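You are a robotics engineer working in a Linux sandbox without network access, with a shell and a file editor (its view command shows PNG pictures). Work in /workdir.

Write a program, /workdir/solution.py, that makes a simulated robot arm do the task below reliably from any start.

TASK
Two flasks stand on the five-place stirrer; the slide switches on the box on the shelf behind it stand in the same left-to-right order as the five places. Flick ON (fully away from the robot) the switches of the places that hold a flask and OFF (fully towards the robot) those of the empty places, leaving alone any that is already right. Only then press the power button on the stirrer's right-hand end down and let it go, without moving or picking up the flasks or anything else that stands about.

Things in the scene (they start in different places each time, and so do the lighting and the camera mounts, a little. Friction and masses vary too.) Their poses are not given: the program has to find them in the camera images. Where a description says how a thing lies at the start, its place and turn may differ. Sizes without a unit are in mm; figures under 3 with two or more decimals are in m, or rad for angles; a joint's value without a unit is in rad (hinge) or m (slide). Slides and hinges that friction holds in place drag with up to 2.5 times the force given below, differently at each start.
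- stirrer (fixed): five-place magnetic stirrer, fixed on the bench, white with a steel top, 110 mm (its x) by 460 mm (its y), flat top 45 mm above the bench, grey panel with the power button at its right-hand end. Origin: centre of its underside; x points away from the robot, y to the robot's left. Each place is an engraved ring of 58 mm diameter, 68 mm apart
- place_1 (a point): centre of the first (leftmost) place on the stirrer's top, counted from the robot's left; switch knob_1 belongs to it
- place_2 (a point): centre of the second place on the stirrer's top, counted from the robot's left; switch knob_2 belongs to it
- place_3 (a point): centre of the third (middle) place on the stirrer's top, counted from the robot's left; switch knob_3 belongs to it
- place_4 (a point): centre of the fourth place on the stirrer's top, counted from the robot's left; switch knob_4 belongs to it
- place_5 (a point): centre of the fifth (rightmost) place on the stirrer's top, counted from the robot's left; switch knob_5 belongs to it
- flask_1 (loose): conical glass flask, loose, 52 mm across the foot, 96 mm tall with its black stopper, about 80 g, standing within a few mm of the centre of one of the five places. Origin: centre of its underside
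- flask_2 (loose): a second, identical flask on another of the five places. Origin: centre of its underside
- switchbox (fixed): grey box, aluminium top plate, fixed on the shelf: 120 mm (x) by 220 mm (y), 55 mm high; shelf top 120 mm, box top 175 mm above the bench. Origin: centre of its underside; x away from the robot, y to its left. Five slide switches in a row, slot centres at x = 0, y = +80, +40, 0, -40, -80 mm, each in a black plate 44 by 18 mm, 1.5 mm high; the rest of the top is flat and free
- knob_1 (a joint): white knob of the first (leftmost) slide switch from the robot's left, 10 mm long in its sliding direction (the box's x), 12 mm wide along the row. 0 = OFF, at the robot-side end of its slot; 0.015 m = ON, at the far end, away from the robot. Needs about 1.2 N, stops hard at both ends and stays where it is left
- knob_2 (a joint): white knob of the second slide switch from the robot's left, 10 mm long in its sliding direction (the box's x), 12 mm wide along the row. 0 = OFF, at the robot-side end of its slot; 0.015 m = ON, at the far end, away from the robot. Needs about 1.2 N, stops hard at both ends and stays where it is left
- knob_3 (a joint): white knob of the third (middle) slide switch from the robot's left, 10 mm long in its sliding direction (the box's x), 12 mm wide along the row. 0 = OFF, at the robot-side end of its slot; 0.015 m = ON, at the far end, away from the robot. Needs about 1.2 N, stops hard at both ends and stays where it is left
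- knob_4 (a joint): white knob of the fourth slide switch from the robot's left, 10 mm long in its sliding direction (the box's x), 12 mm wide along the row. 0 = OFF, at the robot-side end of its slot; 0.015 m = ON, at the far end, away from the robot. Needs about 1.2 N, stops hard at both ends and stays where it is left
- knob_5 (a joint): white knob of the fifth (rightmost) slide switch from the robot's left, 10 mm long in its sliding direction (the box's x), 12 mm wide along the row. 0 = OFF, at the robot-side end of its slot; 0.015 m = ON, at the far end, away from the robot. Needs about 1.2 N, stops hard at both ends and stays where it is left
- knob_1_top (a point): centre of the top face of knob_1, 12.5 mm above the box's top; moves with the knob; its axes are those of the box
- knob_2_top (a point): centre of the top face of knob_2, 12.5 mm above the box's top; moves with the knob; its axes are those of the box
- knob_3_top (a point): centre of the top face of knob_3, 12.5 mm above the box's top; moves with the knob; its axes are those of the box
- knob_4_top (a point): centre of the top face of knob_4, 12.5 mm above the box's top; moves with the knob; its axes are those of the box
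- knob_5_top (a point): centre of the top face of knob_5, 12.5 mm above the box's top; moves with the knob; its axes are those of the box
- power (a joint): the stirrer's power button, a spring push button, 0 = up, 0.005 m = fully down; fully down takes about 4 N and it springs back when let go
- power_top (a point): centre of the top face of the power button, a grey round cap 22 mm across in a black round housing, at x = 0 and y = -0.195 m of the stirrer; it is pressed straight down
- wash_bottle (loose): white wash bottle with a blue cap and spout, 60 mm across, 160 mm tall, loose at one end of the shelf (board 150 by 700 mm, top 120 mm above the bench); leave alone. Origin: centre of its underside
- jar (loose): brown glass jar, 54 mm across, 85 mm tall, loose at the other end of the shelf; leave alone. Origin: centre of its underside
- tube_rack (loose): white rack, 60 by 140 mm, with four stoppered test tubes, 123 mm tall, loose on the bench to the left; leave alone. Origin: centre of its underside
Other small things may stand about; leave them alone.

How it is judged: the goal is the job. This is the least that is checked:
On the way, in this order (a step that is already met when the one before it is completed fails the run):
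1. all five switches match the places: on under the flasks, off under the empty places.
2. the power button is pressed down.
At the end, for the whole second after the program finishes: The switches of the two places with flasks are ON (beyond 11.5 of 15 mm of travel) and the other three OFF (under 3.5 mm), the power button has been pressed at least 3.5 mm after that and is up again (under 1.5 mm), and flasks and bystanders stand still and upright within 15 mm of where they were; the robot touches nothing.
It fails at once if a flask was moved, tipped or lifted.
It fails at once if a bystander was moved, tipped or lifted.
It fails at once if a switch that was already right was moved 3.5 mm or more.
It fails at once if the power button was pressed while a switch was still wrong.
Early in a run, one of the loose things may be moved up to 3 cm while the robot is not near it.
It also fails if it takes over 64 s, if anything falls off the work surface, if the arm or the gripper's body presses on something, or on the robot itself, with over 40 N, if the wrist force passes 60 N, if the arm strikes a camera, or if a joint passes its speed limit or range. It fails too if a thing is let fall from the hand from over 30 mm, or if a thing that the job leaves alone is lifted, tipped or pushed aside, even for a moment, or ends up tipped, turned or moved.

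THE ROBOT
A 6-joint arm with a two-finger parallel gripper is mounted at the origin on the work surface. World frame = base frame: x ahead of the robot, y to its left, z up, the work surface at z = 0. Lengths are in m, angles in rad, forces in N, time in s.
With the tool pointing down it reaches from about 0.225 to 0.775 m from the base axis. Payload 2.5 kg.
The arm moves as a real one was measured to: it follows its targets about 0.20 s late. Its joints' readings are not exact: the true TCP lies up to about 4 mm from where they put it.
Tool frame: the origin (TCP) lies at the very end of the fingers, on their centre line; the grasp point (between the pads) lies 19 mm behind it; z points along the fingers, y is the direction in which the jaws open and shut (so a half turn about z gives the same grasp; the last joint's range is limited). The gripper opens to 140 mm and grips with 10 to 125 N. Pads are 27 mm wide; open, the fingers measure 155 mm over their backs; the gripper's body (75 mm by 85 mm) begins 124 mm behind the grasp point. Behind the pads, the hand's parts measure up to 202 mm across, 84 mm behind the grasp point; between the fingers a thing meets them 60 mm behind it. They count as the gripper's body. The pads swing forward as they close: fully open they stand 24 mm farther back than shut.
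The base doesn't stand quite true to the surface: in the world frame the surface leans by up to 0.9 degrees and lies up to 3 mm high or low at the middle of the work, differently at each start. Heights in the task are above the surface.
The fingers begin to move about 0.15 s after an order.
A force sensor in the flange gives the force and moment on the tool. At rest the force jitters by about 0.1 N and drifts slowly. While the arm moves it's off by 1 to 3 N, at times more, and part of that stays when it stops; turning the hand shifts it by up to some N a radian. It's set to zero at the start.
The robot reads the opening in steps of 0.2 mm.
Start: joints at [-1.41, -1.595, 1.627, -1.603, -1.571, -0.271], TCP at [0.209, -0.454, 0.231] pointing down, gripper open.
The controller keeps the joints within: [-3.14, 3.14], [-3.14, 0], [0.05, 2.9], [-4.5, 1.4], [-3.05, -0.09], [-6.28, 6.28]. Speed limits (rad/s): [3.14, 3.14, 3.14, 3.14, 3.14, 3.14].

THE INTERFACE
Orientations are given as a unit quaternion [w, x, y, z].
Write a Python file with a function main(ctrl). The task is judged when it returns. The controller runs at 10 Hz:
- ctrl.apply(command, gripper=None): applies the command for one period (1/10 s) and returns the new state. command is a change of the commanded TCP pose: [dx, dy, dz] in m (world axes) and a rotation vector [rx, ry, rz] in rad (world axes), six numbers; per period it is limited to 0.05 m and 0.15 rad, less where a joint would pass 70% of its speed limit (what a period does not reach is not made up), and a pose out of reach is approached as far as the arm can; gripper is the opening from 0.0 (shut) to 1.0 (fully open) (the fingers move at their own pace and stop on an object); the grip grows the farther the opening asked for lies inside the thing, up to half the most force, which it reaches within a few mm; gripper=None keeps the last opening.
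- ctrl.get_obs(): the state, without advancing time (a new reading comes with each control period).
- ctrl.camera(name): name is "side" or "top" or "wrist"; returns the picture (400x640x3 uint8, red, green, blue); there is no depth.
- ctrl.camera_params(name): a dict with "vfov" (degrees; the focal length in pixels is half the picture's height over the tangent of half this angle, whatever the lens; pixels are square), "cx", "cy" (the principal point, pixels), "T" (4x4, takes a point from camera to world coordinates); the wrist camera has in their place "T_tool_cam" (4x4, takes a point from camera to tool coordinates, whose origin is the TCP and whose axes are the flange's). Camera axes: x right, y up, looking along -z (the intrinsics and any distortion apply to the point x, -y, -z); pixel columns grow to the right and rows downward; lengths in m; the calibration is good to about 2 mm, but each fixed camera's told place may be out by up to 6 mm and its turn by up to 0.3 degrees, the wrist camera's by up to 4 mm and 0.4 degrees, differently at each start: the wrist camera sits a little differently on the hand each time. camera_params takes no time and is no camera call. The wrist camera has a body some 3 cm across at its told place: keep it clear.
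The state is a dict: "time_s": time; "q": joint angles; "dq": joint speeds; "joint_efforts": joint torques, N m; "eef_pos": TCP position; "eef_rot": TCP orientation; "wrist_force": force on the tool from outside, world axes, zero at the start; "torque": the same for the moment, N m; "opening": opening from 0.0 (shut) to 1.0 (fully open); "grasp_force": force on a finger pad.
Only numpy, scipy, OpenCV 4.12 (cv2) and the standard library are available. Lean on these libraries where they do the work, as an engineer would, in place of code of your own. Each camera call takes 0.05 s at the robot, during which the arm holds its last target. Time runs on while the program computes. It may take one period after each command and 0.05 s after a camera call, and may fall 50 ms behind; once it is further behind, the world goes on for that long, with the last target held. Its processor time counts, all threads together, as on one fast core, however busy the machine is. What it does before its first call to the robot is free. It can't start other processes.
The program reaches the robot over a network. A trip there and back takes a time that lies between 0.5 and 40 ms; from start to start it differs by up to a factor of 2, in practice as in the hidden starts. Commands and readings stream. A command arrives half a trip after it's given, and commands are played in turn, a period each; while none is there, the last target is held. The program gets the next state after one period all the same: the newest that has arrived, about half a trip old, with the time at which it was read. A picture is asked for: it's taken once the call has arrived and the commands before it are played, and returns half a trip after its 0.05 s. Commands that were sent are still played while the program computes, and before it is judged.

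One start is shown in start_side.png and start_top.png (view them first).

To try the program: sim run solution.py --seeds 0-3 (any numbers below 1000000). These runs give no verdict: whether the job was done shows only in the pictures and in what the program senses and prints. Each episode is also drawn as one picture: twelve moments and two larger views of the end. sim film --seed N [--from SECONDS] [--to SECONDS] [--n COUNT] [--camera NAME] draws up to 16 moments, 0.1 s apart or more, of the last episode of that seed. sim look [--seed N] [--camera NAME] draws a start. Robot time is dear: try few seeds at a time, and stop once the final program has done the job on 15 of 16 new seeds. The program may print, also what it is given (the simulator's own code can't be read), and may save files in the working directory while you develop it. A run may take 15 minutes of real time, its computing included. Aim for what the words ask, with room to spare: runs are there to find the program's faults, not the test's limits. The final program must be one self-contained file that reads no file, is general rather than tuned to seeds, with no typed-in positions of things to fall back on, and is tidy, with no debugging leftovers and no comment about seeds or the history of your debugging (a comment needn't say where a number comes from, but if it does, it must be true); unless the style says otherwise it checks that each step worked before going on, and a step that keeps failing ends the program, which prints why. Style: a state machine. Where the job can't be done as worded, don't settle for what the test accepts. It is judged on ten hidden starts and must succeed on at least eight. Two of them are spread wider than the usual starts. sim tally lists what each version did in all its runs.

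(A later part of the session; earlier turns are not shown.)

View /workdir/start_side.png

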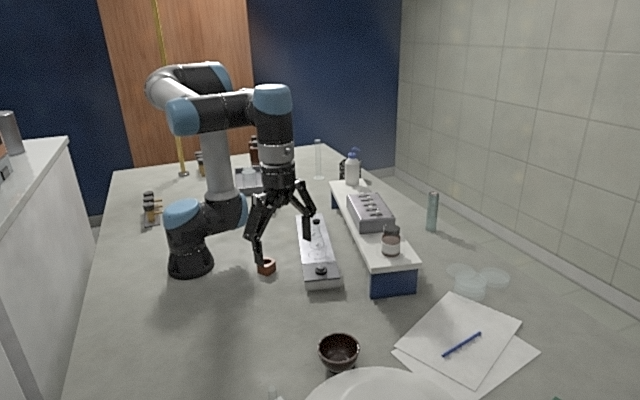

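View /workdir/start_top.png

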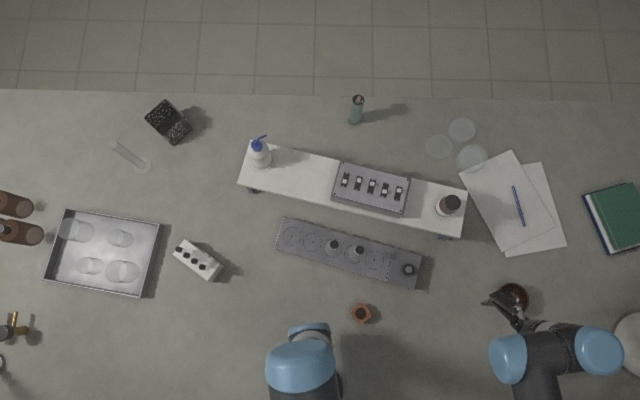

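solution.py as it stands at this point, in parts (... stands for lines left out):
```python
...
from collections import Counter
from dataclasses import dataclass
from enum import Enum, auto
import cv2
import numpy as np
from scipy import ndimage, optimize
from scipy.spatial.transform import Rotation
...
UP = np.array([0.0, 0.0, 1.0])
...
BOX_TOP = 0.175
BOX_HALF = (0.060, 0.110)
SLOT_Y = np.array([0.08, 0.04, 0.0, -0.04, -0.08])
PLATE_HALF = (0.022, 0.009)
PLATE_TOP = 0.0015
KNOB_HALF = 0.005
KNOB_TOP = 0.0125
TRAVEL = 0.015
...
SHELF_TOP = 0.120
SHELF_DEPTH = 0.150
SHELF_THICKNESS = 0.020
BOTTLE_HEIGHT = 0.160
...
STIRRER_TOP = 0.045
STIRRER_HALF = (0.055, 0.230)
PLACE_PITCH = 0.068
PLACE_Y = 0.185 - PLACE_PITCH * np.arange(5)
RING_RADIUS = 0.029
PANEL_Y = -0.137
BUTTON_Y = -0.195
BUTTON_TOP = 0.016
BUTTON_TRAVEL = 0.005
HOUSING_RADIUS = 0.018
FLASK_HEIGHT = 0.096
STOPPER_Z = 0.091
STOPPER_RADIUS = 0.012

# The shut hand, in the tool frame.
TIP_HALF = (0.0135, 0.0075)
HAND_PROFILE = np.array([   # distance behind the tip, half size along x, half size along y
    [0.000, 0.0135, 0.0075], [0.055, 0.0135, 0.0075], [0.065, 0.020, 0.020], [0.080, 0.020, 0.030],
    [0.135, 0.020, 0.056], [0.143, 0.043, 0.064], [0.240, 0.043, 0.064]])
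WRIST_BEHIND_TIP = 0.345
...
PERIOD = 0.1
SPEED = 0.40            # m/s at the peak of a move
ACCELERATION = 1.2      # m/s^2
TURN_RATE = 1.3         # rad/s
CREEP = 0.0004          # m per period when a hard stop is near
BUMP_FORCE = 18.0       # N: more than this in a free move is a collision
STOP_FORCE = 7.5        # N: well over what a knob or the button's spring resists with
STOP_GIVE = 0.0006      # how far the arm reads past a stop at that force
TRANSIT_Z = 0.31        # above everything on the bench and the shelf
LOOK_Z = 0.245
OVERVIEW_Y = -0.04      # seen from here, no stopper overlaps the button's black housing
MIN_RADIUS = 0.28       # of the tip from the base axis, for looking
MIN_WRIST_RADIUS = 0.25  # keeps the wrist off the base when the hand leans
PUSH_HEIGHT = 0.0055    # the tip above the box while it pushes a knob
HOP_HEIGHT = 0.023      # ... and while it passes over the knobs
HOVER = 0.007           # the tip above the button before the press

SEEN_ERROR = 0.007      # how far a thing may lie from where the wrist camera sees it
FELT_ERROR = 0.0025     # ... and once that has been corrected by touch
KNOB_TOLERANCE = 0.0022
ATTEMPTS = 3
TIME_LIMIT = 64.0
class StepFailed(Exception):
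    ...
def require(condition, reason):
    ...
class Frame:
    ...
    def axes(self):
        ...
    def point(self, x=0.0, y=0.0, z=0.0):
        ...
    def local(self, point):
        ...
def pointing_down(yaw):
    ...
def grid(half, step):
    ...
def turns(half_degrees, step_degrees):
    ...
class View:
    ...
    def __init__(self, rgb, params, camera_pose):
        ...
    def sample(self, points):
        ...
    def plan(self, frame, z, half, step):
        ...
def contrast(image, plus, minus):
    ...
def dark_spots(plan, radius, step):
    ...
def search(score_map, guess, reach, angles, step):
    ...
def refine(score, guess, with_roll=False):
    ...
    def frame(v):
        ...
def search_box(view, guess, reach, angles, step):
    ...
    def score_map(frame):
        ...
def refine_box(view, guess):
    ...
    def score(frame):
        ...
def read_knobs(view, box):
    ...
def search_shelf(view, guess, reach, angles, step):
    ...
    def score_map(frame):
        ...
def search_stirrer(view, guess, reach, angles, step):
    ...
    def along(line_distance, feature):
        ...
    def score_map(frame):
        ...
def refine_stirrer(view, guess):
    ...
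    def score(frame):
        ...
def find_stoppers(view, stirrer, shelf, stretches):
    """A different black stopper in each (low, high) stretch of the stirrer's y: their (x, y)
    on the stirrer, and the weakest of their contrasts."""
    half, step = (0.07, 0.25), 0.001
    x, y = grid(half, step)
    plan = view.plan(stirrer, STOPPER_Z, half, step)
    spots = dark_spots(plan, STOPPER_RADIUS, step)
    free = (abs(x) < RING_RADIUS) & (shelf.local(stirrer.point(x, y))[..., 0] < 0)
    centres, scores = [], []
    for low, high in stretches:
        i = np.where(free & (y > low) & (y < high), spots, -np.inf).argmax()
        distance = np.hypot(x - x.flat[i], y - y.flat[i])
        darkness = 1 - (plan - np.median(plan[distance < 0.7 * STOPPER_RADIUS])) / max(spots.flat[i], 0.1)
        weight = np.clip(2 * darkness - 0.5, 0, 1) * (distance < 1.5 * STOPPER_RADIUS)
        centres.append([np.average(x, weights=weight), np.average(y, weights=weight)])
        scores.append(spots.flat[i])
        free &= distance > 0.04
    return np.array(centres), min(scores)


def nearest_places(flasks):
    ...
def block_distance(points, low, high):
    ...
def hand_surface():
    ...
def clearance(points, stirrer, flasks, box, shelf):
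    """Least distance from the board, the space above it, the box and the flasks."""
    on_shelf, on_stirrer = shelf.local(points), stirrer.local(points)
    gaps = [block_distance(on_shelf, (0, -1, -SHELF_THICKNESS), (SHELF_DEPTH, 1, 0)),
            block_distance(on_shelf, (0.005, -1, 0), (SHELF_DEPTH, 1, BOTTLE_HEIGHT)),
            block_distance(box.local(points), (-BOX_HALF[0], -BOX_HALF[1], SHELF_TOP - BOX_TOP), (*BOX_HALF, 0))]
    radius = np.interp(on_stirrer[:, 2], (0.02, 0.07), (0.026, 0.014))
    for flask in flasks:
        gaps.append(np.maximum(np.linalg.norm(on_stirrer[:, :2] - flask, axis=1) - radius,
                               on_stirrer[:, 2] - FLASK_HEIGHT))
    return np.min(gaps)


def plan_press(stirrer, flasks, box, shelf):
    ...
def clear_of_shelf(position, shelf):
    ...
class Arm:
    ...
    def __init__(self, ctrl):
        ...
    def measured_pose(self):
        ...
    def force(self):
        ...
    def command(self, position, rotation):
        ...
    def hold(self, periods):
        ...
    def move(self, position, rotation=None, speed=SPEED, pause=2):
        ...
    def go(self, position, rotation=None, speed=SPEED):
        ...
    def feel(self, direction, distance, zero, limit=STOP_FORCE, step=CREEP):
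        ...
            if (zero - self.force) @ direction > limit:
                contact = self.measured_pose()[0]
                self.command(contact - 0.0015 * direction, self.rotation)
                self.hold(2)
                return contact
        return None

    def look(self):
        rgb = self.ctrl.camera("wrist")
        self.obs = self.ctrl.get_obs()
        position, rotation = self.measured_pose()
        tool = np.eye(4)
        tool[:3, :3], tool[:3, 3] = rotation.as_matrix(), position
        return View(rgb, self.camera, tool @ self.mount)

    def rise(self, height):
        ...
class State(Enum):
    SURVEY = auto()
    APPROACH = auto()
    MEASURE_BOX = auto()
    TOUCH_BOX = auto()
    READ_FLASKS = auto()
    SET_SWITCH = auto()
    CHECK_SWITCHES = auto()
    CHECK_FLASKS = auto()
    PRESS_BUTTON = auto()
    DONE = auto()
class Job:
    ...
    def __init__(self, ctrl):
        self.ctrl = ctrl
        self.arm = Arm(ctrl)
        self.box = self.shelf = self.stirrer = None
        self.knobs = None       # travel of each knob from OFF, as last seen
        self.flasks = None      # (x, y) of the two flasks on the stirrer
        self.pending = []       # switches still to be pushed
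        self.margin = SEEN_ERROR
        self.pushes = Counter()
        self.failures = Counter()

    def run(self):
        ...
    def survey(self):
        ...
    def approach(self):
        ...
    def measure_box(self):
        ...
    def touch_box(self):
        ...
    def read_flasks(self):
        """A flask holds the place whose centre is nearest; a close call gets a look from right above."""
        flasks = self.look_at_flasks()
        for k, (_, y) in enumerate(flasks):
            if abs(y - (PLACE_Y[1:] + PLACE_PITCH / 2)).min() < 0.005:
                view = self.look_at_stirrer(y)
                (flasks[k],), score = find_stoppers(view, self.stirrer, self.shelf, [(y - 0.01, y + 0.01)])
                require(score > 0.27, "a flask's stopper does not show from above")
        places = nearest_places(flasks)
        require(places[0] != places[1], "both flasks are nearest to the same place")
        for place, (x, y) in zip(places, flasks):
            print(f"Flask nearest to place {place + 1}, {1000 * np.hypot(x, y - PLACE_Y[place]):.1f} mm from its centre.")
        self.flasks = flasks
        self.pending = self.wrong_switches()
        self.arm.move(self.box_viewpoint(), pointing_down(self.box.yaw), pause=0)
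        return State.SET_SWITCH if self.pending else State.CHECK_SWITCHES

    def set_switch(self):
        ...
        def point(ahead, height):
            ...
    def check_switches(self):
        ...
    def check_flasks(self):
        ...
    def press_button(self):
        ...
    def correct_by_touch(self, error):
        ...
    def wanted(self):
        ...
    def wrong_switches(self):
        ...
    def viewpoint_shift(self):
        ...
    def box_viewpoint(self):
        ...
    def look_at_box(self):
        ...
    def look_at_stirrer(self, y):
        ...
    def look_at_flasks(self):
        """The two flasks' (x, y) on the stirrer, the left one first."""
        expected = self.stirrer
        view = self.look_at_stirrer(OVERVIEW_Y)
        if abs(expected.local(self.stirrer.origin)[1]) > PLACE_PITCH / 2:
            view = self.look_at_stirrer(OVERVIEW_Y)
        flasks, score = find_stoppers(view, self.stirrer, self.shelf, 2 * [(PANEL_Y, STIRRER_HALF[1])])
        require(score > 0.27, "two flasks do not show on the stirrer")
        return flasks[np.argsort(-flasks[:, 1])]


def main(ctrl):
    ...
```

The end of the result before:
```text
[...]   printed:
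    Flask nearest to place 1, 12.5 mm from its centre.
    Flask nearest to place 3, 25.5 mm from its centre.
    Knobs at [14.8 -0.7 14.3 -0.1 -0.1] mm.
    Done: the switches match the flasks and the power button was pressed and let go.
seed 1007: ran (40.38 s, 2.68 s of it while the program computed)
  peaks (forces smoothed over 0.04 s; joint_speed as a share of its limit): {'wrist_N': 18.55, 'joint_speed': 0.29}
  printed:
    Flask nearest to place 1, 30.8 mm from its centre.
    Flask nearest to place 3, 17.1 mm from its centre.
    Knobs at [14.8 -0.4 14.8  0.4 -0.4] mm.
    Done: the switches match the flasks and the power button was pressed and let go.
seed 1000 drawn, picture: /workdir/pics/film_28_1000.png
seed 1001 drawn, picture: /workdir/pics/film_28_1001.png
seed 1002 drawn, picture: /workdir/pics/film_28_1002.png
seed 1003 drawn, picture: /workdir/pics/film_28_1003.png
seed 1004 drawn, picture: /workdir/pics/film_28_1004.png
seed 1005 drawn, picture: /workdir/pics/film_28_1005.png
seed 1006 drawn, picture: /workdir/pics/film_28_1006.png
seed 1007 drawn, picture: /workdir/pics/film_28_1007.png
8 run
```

```bash
cd /workdir; sim film --seed 1000 --from 11 --to 29.3 --n 2 --camera wrist
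```

View /workdir/pics/film_28_1000.png

```text
picture: /workdir/pics/part_4_1000.png
```

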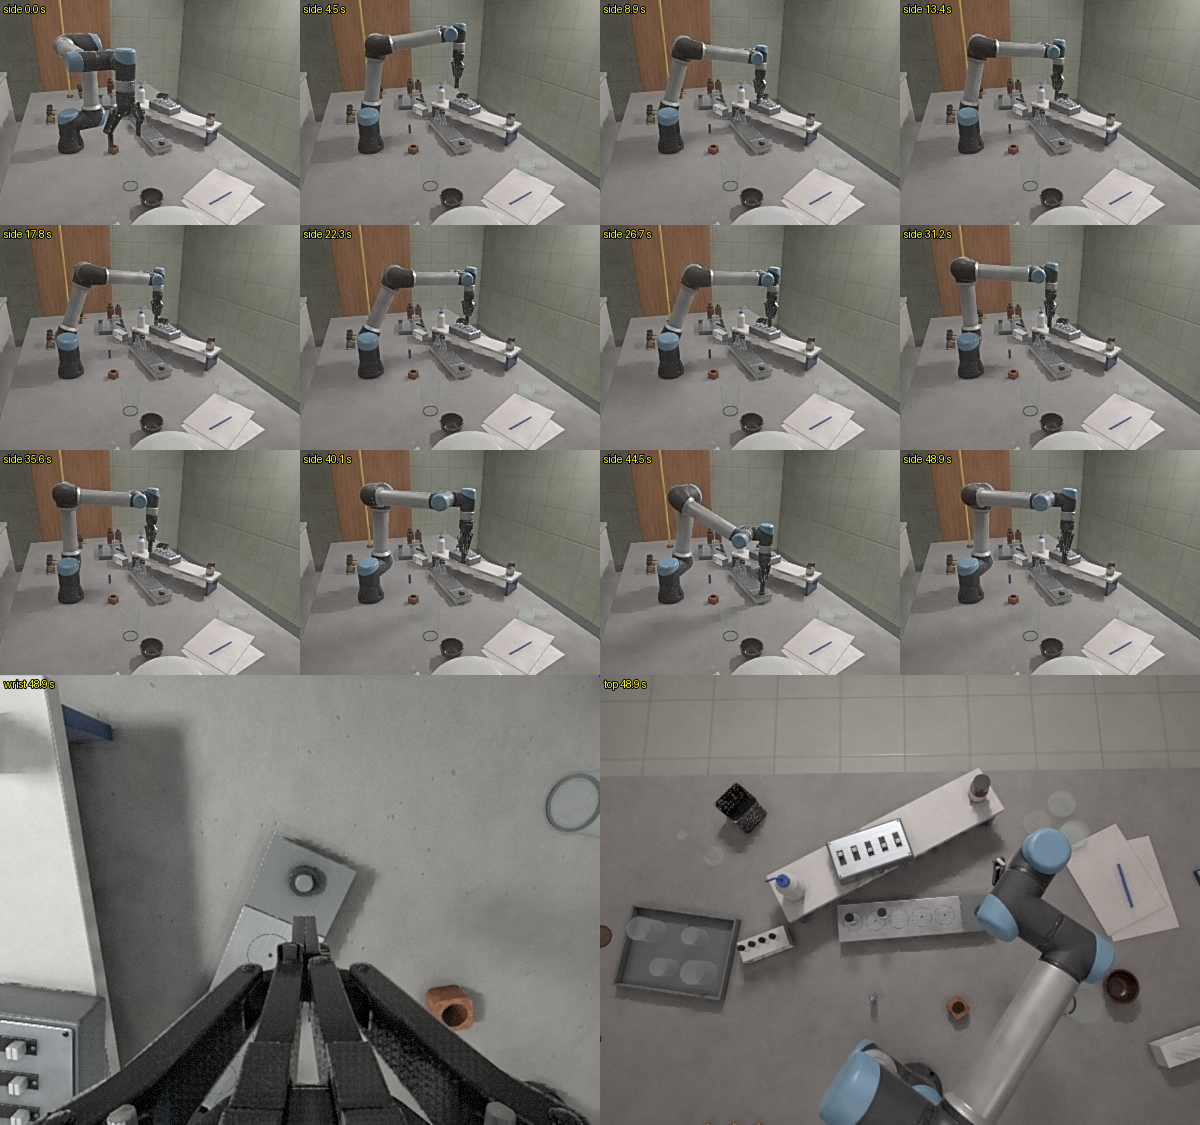

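View /workdir/pics/part_4_1000.png

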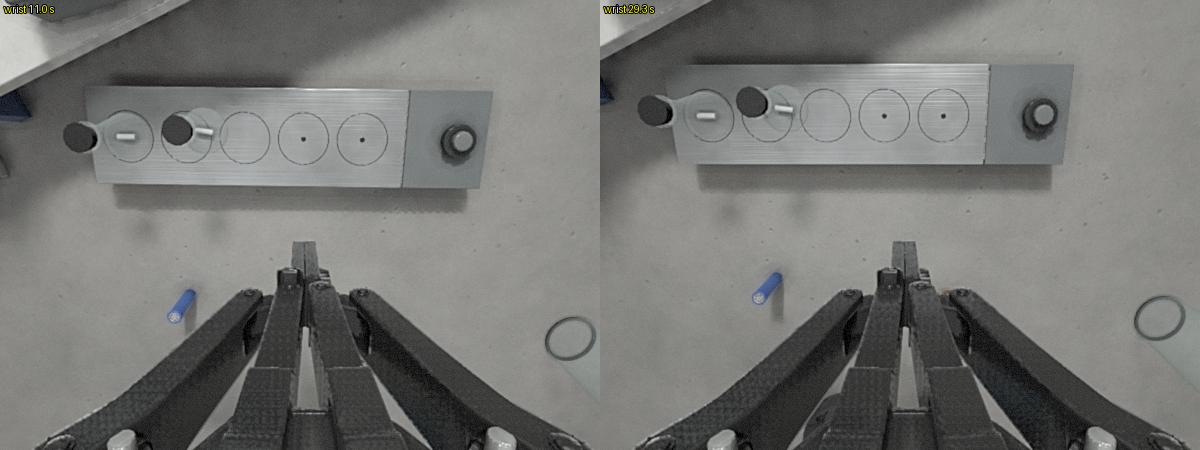

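```bash
cd /workdir; (cat solution.py; cat <<'E'

import pickle
def main(ctrl):
    job=Job(ctrl);job.survey();job.arm.rise(TRANSIT_Z)
    v=job.look_at_stirrer(OVERVIEW_Y);s=job.stirrer
    pickle.dump([(v.image,v.projection,s.origin,s.yaw,s.roll)],open('d/s_%.3f_%.3f.pkl'%tuple(job.box.origin[:2]),'wb'))
E
) > p3.py; sim run p3.py --seeds 1000,9,101,133,135,6 | grep -v picture
cat > t9.py <<'E'
import pickle,glob
from solution import *
np.set_printoptions(precision=2,suppress=True,linewidth=200)
def spots(plan,n,k,r0=1.3,r1=1.8):
    x,y=grid((.026,.026),.001);r=np.hypot(x,y);sec=np.round(np.arctan2(y,x)/(2*np.pi)*n)%n
    return np.sort([contrast(plan,(r>r0*.012)&(r<r1*.012)&(sec==i),r<.85*.012) for i in range(n)],axis=0)[:k].mean(0)
ims=[]
for f in sorted(glob.glob('d/s_*')):
    im,P,o,yaw,roll=pickle.load(open(f,'rb'))[0]
    v=View.__new__(View);v.image=im;v.projection=P;st=Frame(o,yaw,roll)
    x,y=grid((.09,.3),.001);plan=v.plan(st,STOPPER_Z,(.09,.3),.001);out=[]
    for a in ((4,2),(4,1),(8,1),(8,2),(8,1,1.45,1.8)):
        s=spots(plan,*a);s[(abs(x)>.05)|(y<PANEL_Y)|(y>.26)]=-1;q=[]
        for k in range(3):
            i=s.argmax();q.append(s.flat[i]);s[np.hypot(x-x.flat[i],y-y.flat[i])<.04]=-1
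        out.append(str(np.array(q)))
    print(f,*out);ims.append(np.clip(np.exp(plan)*1.3,0,255).astype(np.uint8)[::-1,::-1])
ims+=[ims[0]*0]*(len(ims)%2)
cv2.imwrite('m.png',np.vstack([np.hstack(ims[i:i+2]) for i in range(0,len(ims),2)]))
E
python3 t9.py
```

View /workdir/m.png

```text
seed 1000: ran (5.87 s, 1.41 s of it while the program computed)
  peaks (forces smoothed over 0.04 s; joint_speed as a share of its limit): {'wrist_N': 1.0, 'joint_speed': 0.29}
seed 9: ran (6.17 s, 1.62 s of it while the program computed)
  peaks (forces smoothed over 0.04 s; joint_speed as a share of its limit): {'wrist_N': 1.0, 'joint_speed': 0.25}
seed 101: ran (5.34 s, 0.85 s of it while the program computed)
  peaks (forces smoothed over 0.04 s; joint_speed as a share of its limit): {'wrist_N': 1.0, 'joint_speed': 0.26}
seed 133: ran (5.58 s, 1.23 s of it while the program computed)
  peaks (forces smoothed over 0.04 s; joint_speed as a share of its limit): {'wrist_N': 1.02, 'joint_speed': 0.27}
seed 135: ran (6.17 s, 1.62 s of it while the program computed)
  peaks (forces smoothed over 0.04 s; joint_speed as a share of its limit): {'wrist_N': 0.99, 'joint_speed': 0.29}
seed 6: ran (6.22 s, 1.93 s of it while the program computed)
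  peaks (forces smoothed over 0.04 s; joint_speed as a share of its limit): {'wrist_N': 0.99, 'joint_speed': 0.21}
6 run
d/s_0.561_0.000.pkl [1.4  0.9  0.65] [1.38 0.9  0.58] [1.38 0.89 0.43] [1.38 0.89 0.5 ] [1.39 0.9  0.41]
d/s_0.567_-0.083.pkl [0.81 0.64 0.21] [0.8  0.64 0.17] [0.78 0.63 0.04] [0.78 0.63 0.11] [0.78 0.62 0.05]
d/s_0.585_0.049.pkl [0.82 0.73 0.16] [0.82 0.69 0.15] [0.79 0.68 0.13] [0.8  0.68 0.14] [0.8  0.68 0.13]
d/s_0.593_0.023.pkl [0.85 0.73 0.54] [0.84 0.55 0.54] [0.83 0.51 0.43] [0.83 0.56 0.43] [0.83 0.61 0.45]
d/s_0.625_-0.023.pkl [0.86 0.65 0.64] [0.8  0.61 0.51] [0.76 0.44 0.44] [0.8  0.57 0.52] [0.75 0.47 0.46]
d/s_0.630_-0.025.pkl [1.06 0.74 0.14] [1.01 0.72 0.12] [1.03 0.7  0.03] [1.04 0.7  0.09] [1.03 0.75 0.03]
d/s_0.657_0.028.pkl [1.31 0.79 0.3 ] [1.3  0.75 0.28] [1.26 0.74 0.13] [1.26 0.76 0.16] [1.27 0.74 0.15]
d/s_0.661_0.123.pkl [0.59 0.5  0.16] [0.58 0.45 0.08] [0.56 0.43 0.07] [0.56 0.45 0.07] [0.57 0.43 0.08]
d/s_0.665_0.122.pkl [0.53 0.52 0.44] [0.53 0.51 0.4 ] [0.5  0.34 0.34] [0.51 0.36 0.35] [0.54 0.41 0.39]
d/s_0.676_-0.010.pkl [0.95 0.8  0.14] [0.94 0.77 0.14] [0.94 0.73 0.11] [0.95 0.73 0.12] [0.98 0.73 0.11]
d/s_0.707_-0.000.pkl [0.83 0.83 0.33] [0.82 0.82 0.19] [0.81 0.8  0.11] [0.82 0.8  0.18] [0.81 0.8  0.13]
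```

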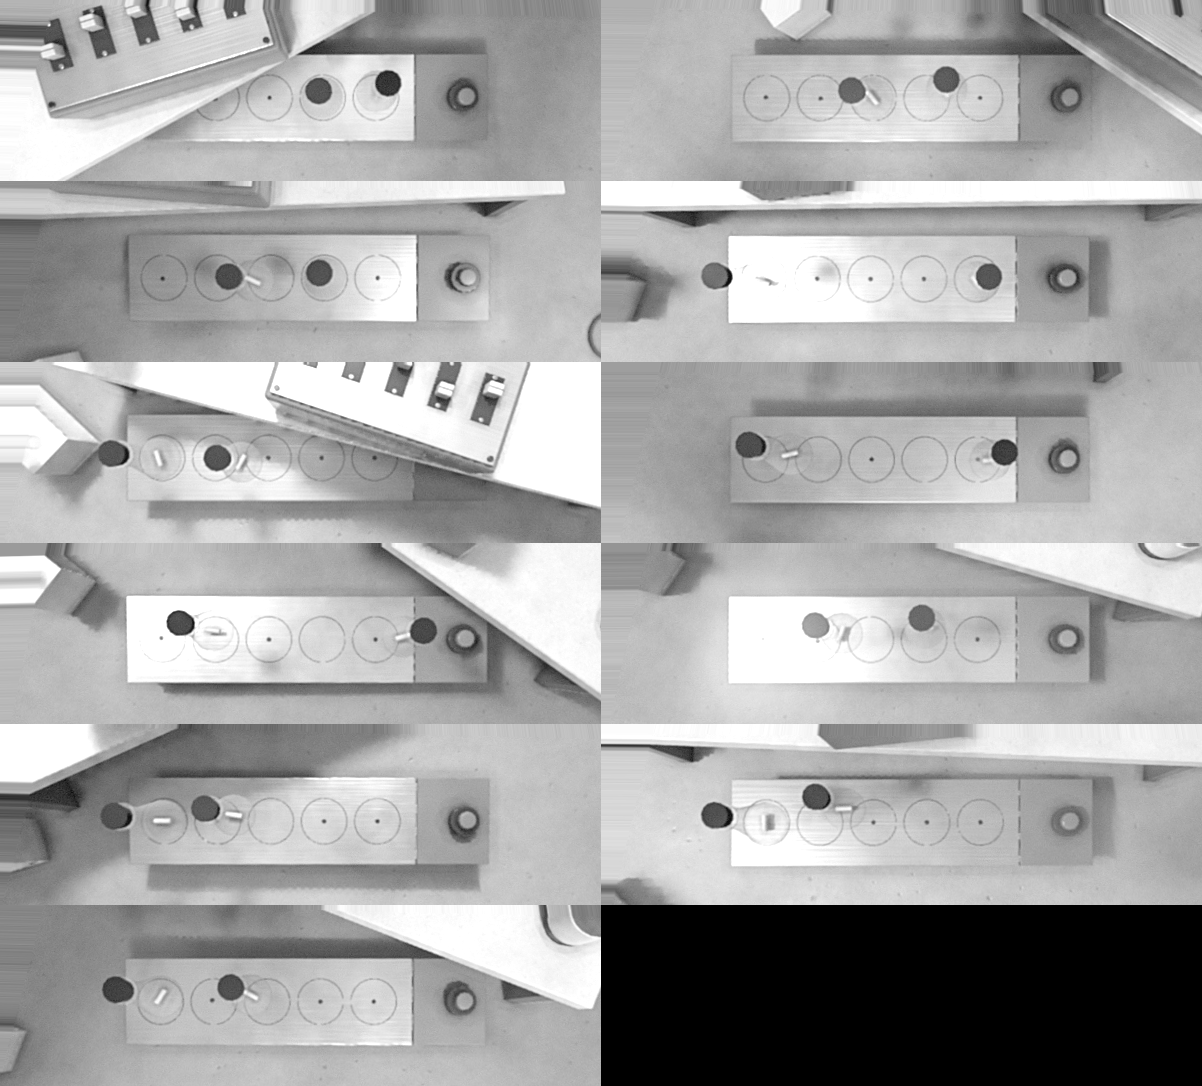

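```bash
cd /workdir; python3 - <<'E'
s=open('solution.py').read()
def rep(a,b):
    global s
    assert s.count(a)==1,a
    s=s.replace(a,b)
rep("FLASK_HEIGHT = 0.096\n","FLASK_RADIUS = 0.026\nFLASK_HEIGHT = 0.096\n")
rep("(0.026, 0.014))","(FLASK_RADIUS, 0.014))")
rep("free = (abs(x) < RING_RADIUS) &","free = (abs(x) < STIRRER_HALF[0] - FLASK_RADIUS) &")
rep("        flasks, score = find_stoppers(view, self.stirrer, self.shelf, 2 * [(PANEL_Y, STIRRER_HALF[1])])","        row = (PANEL_Y, STIRRER_HALF[1] - FLASK_RADIUS)\n        flasks, score = find_stoppers(view, self.stirrer, self.shelf, [row, row])")
rep('''            print(f"Flask nearest to place {place + 1}, {1000 * np.hypot(x, y - PLACE_Y[place]):.1f} mm from its centre.")''','''            offset = np.hypot(x, y - PLACE_Y[place])
            print(f"Flask nearest to place {place + 1}, {1000 * offset:.1f} mm from its centre.")''')
rep('''        self.margin = SEEN_ERROR
        self.pushes''','''        self.margin = SEEN_ERROR    # how far a knob's stop may lie from where it is expected
        self.pushes''')
rep('''    def look(self):
''','''    def look(self):
        """The wrist picture; the arm must be at rest."""
''')
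rep("OVERVIEW_Y = -0.04      # seen from here, no stopper overlaps the button's black housing","OVERVIEW_Y = -0.04      # along the stirrer; keeps the stoppers apart from the button's black housing")
rep("# above everything on the bench and the shelf","# above the wash bottle on the shelf")
open('solution.py','w').write(s)
E
python3 - <<'E'
import pickle,glob
from solution import *
for f in sorted(glob.glob('d/s_*')):
    im,P,o,yaw,roll=pickle.load(open(f,'rb'))[0]
    v=View.__new__(View);v.image=im;v.projection=P;a=(v,Frame(o,yaw,roll),Frame(np.array([9.,0,0]),0))
    print('%.2f %.2f'%tuple(find_stoppers(*a,n*[(PANEL_Y,.204)])[1] for n in(2,3)),end=' | ')
E
echo; sim run solution.py --seeds 2000-2007 | grep -v picture
```

```text
0.90 0.14 | 0.64 0.03 | 0.73 0.16 | 0.73 0.14 | 0.65 0.15 | 0.74 0.04 | 0.79 0.09 | 0.50 0.08 | 0.44 0.03 | 0.80 0.14 | 0.82 0.03 | 
seed 2000: ran (41.08 s, 2.43 s of it while the program computed)
  peaks (forces smoothed over 0.04 s; joint_speed as a share of its limit): {'wrist_N': 18.95, 'joint_speed': 0.28}
  printed:
    Flask nearest to place 1, 0.3 mm from its centre.
    Flask nearest to place 2, 32.6 mm from its centre.
    Knobs at [14.8 14.1 -0.1  0.5 -0.3] mm.
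    Done: the switches match the flasks and the power button was pressed and let go.
seed 2001: ran (41.98 s, 2.69 s of it while the program computed)
  peaks (forces smoothed over 0.04 s; joint_speed as a share of its limit): {'wrist_N': 20.33, 'joint_speed': 0.39}
  printed:
    Flask nearest to place 2, 19.5 mm from its centre.
    Flask nearest to place 4, 13.7 mm from its centre.
    Knobs at [ 0.2 14.7 -0.2 14.9 -0.2] mm.
    Done: the switches match the flasks and the power button was pressed and let go.
seed 2002: ran (34.18 s, 2.48 s of it while the program computed)
  peaks (forces smoothed over 0.04 s; joint_speed as a share of its limit): {'wrist_N': 17.34, 'joint_speed': 0.35}
  printed:
    Flask nearest to place 2, 33.4 mm from its centre.
    Flask nearest to place 5, 21.8 mm from its centre.
    Knobs at [ 0.9 13.8 -0.4  0.5 14. ] mm.
    Done: the switches match the flasks and the power button was pressed and let go.
seed 2003: ran (39.48 s, 2.26 s of it while the program computed)
  peaks (forces smoothed over 0.04 s; joint_speed as a share of its limit): {'wrist_N': 15.75, 'joint_speed': 0.34}
  printed:
    Flask nearest to place 1, 1.3 mm from its centre.
    Flask nearest to place 3, 25.6 mm from its centre.
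    Knobs at [15.  -0.1 15.   0.7 -0.1] mm.
    Done: the switches match the flasks and the power button was pressed and let go.
seed 2004: ran (39.63 s, 1.88 s of it while the program computed)
  peaks (forces smoothed over 0.04 s; joint_speed as a share of its limit): {'wrist_N': 15.95, 'joint_speed': 0.38}
  printed:
    Flask nearest to place 1, 1.1 mm from its centre.
    Flask nearest to place 2, 23.8 mm from its centre.
    Knobs at [14.7 14.2 -0.4  0.3 -0.1] mm.
    Done: the switches match the flasks and the power button was pressed and let go.
seed 2005: ran (39.73 s, 2.1 s of it while the program computed)
  peaks (forces smoothed over 0.04 s; joint_speed as a share of its limit): {'wrist_N': 15.01, 'joint_speed': 0.32}
  printed:
    Flask nearest to place 1, 11.5 mm from its centre.
    Flask nearest to place 3, 12.3 mm from its centre.
    Knobs at [14.9 -0.4 13.8  0.3 -0.4] mm.
    Done: the switches match the flasks and the power button was pressed and let go.
seed 2006: ran (41.45 s, 2.26 s of it while the program computed)
  peaks (forces smoothed over 0.04 s; joint_speed as a share of its limit): {'wrist_N': 19.27, 'joint_speed': 0.33}
  printed:
    Flask nearest to place 1, 14.6 mm from its centre.
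    Flask nearest to place 3, 34.6 mm from its centre.
    Knobs at [14.7 -0.3 14.1  0.5 -0.2] mm.
    Done: the switches match the flasks and the power button was pressed and let go.
seed 2007: ran (44.53 s, 2.64 s of it while the program computed)
  peaks (forces smoothed over 0.04 s; joint_speed as a share of its limit): {'wrist_N': 13.28, 'joint_speed': 0.36}
  printed:
    Flask nearest to place 1, 35.0 mm from its centre.
    Flask nearest to place 5, 33.3 mm from its centre.
    Knobs at [14.7 -0.  -0.4 -0.3 14.3] mm.
    Done: the switches match the flasks and the power button was pressed and let go.
8 run
```

```bash
cd /workdir; sim run solution.py --seeds 2008-2015 | grep -v picture; sim tally | tail -5
python3 -c "
import cv2,glob,numpy as np
im=[]
for s in range(2000,2016):
    f=sorted(glob.glob(f'pics/film_*_{s}.png'))[-1];im.append(cv2.resize(cv2.imread(f)[755:1015,720:1100],None,fx=1.3,fy=1.3,interpolation=cv2.INTER_CUBIC));cv2.putText(im[-1],str(s),(5,20),0,.7,(0,255,255),2)
cv2.imwrite('m.png',np.vstack([np.hstack(im[i:i+4]) for i in range(0,16,4)]))"
```

View /workdir/m.png

```text
seed 2008: ran (31.12 s, 1.98 s of it while the program computed)
  peaks (forces smoothed over 0.04 s; joint_speed as a share of its limit): {'wrist_N': 19.13, 'joint_speed': 0.3}
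  printed:
    Flask nearest to place 3, 21.3 mm from its centre.
    Flask nearest to place 5, 21.8 mm from its centre.
    Knobs at [ 0.5 -0.2 14.7 -0.  14.3] mm.
    Done: the switches match the flasks and the power button was pressed and let go.
seed 2009: ran (40.68 s, 1.84 s of it while the program computed)
  peaks (forces smoothed over 0.04 s; joint_speed as a share of its limit): {'wrist_N': 16.57, 'joint_speed': 0.32}
  printed:
    Flask nearest to place 1, 7.1 mm from its centre.
    Flask nearest to place 2, 13.9 mm from its centre.
    Knobs at [14.7 14.1 -0.1  0.5 -0. ] mm.
    Done: the switches match the flasks and the power button was pressed and let go.
seed 2010: ran (39.49 s, 1.7 s of it while the program computed)
  peaks (forces smoothed over 0.04 s; joint_speed as a share of its limit): {'wrist_N': 19.36, 'joint_speed': 0.35}
  printed:
    Flask nearest to place 4, 18.1 mm from its centre.
    Flask nearest to place 5, 4.4 mm from its centre.
    Knobs at [-0.2 -0.8 -0.7 15.  14.2] mm.
    Done: the switches match the flasks and the power button was pressed and let go.
seed 2011: ran (40.35 s, 1.56 s of it while the program computed)
  peaks (forces smoothed over 0.04 s; joint_speed as a share of its limit): {'wrist_N': 17.6, 'joint_speed': 0.31}
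  printed:
    Flask nearest to place 3, 12.3 mm from its centre.
    Flask nearest to place 4, 10.3 mm from its centre.
    Knobs at [ 0.3 -0.3 14.8 14.9 -0.2] mm.
    Done: the switches match the flasks and the power button was pressed and let go.
seed 2012: ran (40.79 s, 2.77 s of it while the program computed)
  peaks (forces smoothed over 0.04 s; joint_speed as a share of its limit): {'wrist_N': 14.81, 'joint_speed': 0.35}
  printed:
    Flask nearest to place 4, 27.5 mm from its centre.
    Flask nearest to place 5, 26.5 mm from its centre.
    Knobs at [ 0.6 -0.2 -0.2 14.8 14.8] mm.
    Done: the switches match the flasks and the power button was pressed and let go.
seed 2013: ran (41.13 s, 2.33 s of it while the program computed)
  peaks (forces smoothed over 0.04 s; joint_speed as a share of its limit): {'wrist_N': 19.42, 'joint_speed': 0.28}
  printed:
    Flask nearest to place 1, 2.1 mm from its centre.
    Flask nearest to place 3, 33.9 mm from its centre.
    Knobs at [15.2 -0.1 14.6  0.5 -0. ] mm.
    Done: the switches match the flasks and the power button was pressed and let go.
seed 2014: ran (38.08 s, 1.48 s of it while the program computed)
  peaks (forces smoothed over 0.04 s; joint_speed as a share of its limit): {'wrist_N': 14.08, 'joint_speed': 0.35}
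  printed:
    Flask nearest to place 4, 13.1 mm from its centre.
    Flask nearest to place 5, 10.7 mm from its centre.
    Knobs at [ 0.5 -0.3  0.3 15.3 14.8] mm.
    Done: the switches match the flasks and the power button was pressed and let go.
seed 2015: ran (43.52 s, 2.62 s of it while the program computed)
  peaks (forces smoothed over 0.04 s; joint_speed as a share of its limit): {'wrist_N': 16.98, 'joint_speed': 0.35}
  printed:
    Flask nearest to place 2, 34.6 mm from its centre.
    Flask nearest to place 4, 31.0 mm from its centre.
    Knobs at [ 0.6 14.5 -0.1 14.7 -0.4] mm.
    Done: the switches match the flasks and the power button was pressed and let go.
8 run
version 5, dbg.py: 6 runs, on seeds 105,144-145,150,306,480; peak wrist force 33 N, highest fall 0 mm, largest shift of a thing to be left alone 0 mm
version 6, dbg.py: 5 runs, on seeds 105,145,150,306,480; peak wrist force 22 N, highest fall 0 mm, largest shift of a thing to be left alone 0 mm
version 7, solution.py: 8 runs, on seeds 1000-1007; peak wrist force 20 N, highest fall 0 mm, largest shift of a thing to be left alone 0 mm
version 8, p3.py: 6 runs, on seeds 6,9,101,133,135,1000; peak wrist force 1 N, highest fall 0 mm, largest shift of a thing to be left alone 0 mm
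version 9, solution.py as it stands: 16 runs, on seeds 2000-2015; peak wrist force 20 N, highest fall 0 mm, largest shift of a thing to be left alone 0 mm
```

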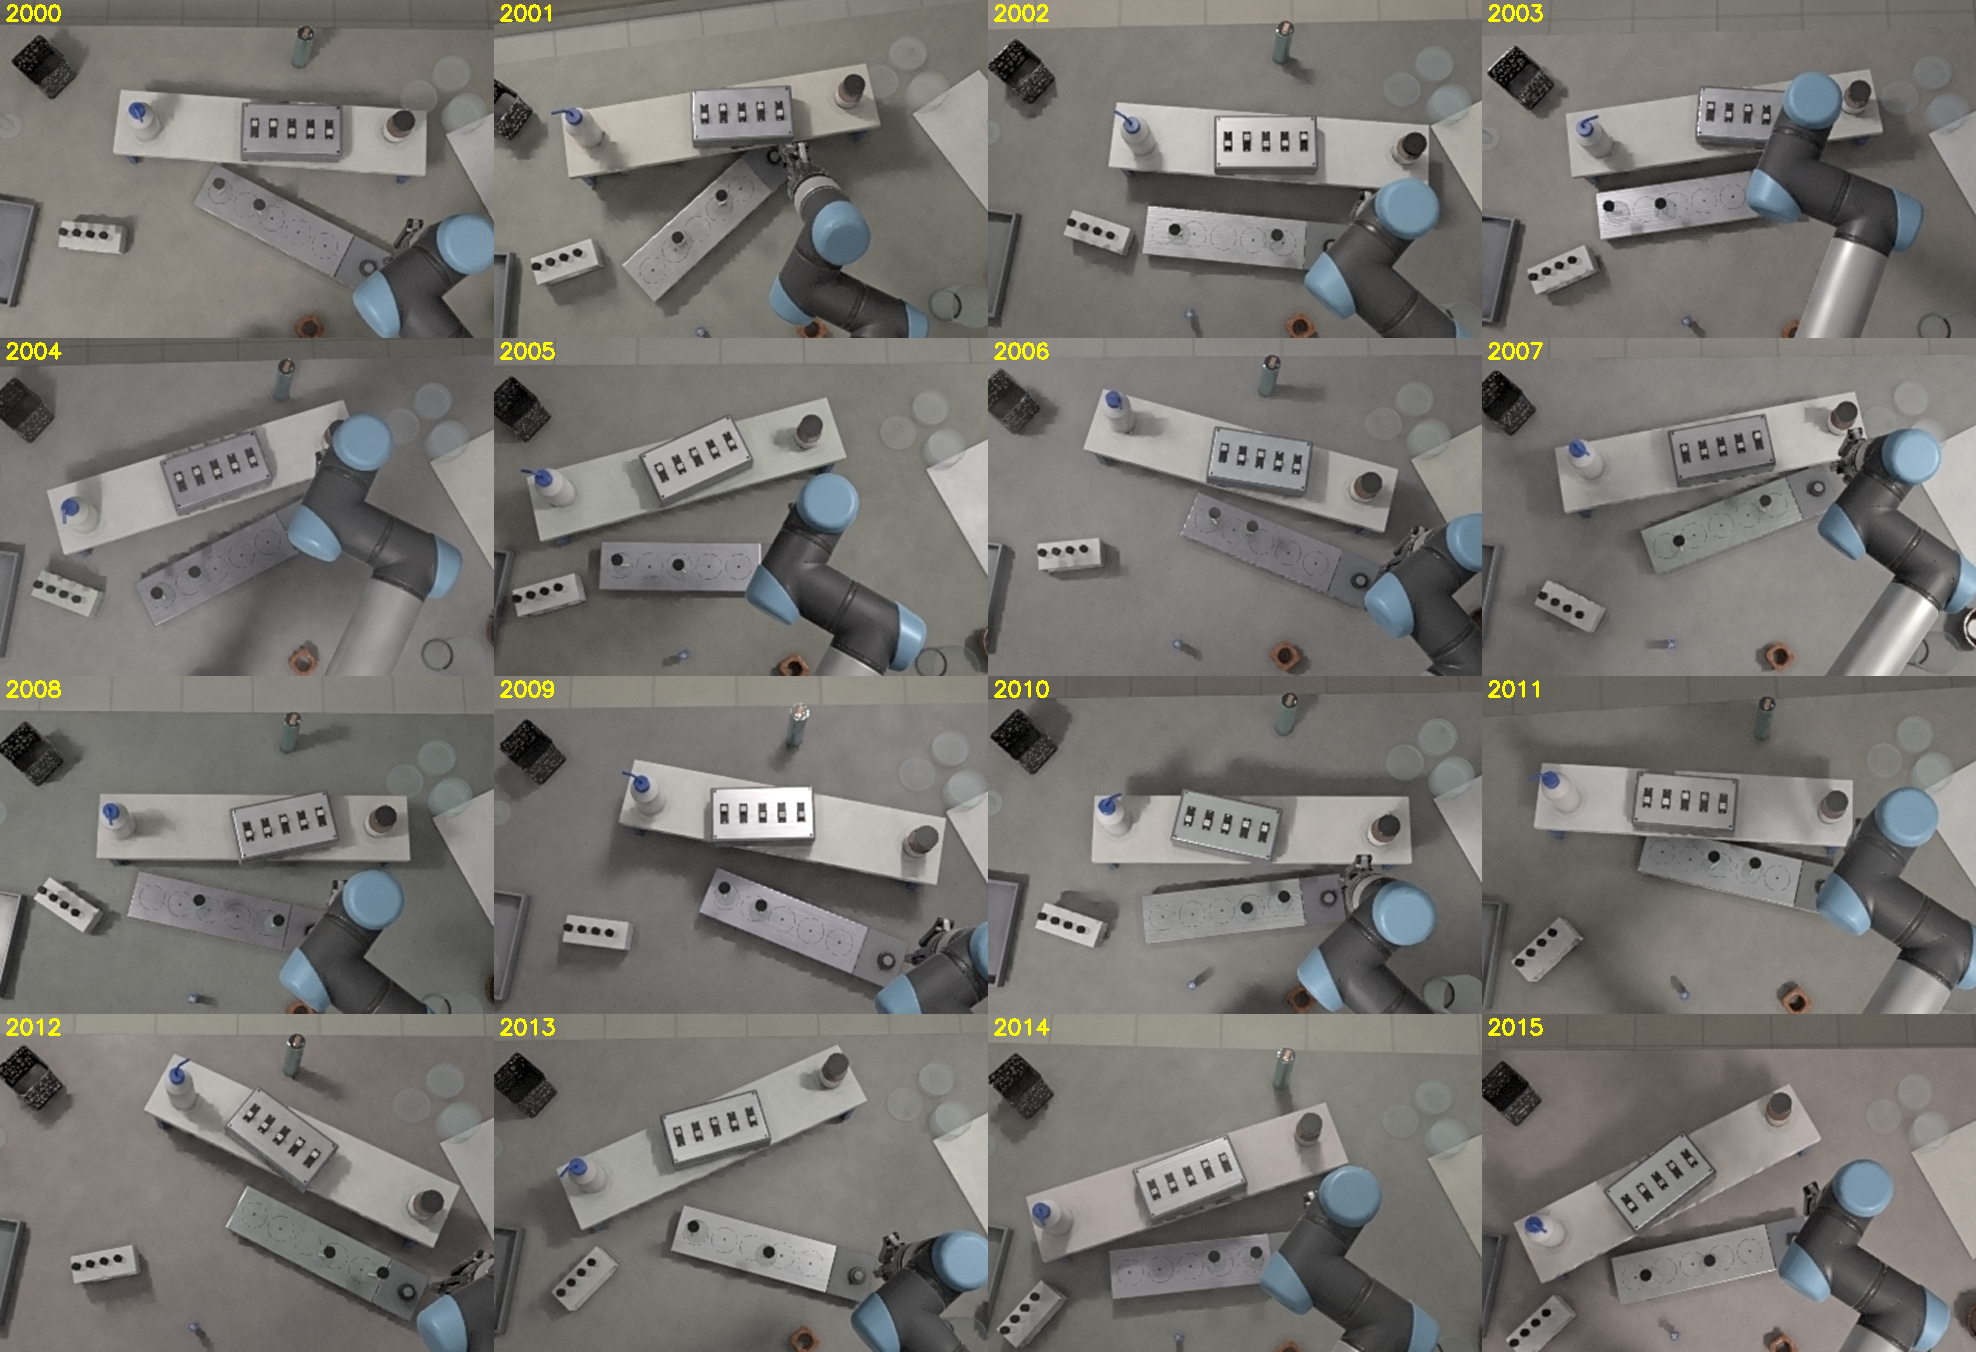

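```bash
cd /workdir; python3 -c "
import pickle,numpy as np,vis
R=pickle.load(open('d/stat.pkl','rb'))
y=np.sort([np.degrees(r[3].yaw) for r in R]).round();print(y[:10],y[-10:])
o=np.array([r[3].origin[:2] for r in R]);print(o.min(0),o.max(0))
print(sorted((round(np.degrees(r[3].yaw)),r[0]) for r in R)[:3],sorted((round(np.degrees(r[3].yaw)),r[0]) for r in R)[-3:])"
```

```text
[-29. -29. -29. -28. -28. -28. -27. -26. -26. -26.] [26. 27. 27. 28. 28. 29. 29. 31. 32. 35.]
[ 0.37439531 -0.20446476] [0.55012443 0.2128372 ]
[(-29, 121), (-29, 290), (-29, 326)] [(31, 301), (32, 252), (35, 247)]
```

```bash
cd /workdir; rm -rf L d __pycache__ p[0-3].py t[1-9].py an.py vis.py mont.py dbg.py dbg_tail.py m.png m2.png; ls; sim tally | tail -1
```

```text
pics
solution.py
start_side.png
start_top.png
version 9, solution.py as it stands: 16 runs, on seeds 2000-2015; peak wrist force 20 N, highest fall 0 mm, largest shift of a thing to be left alone 0 mm
```

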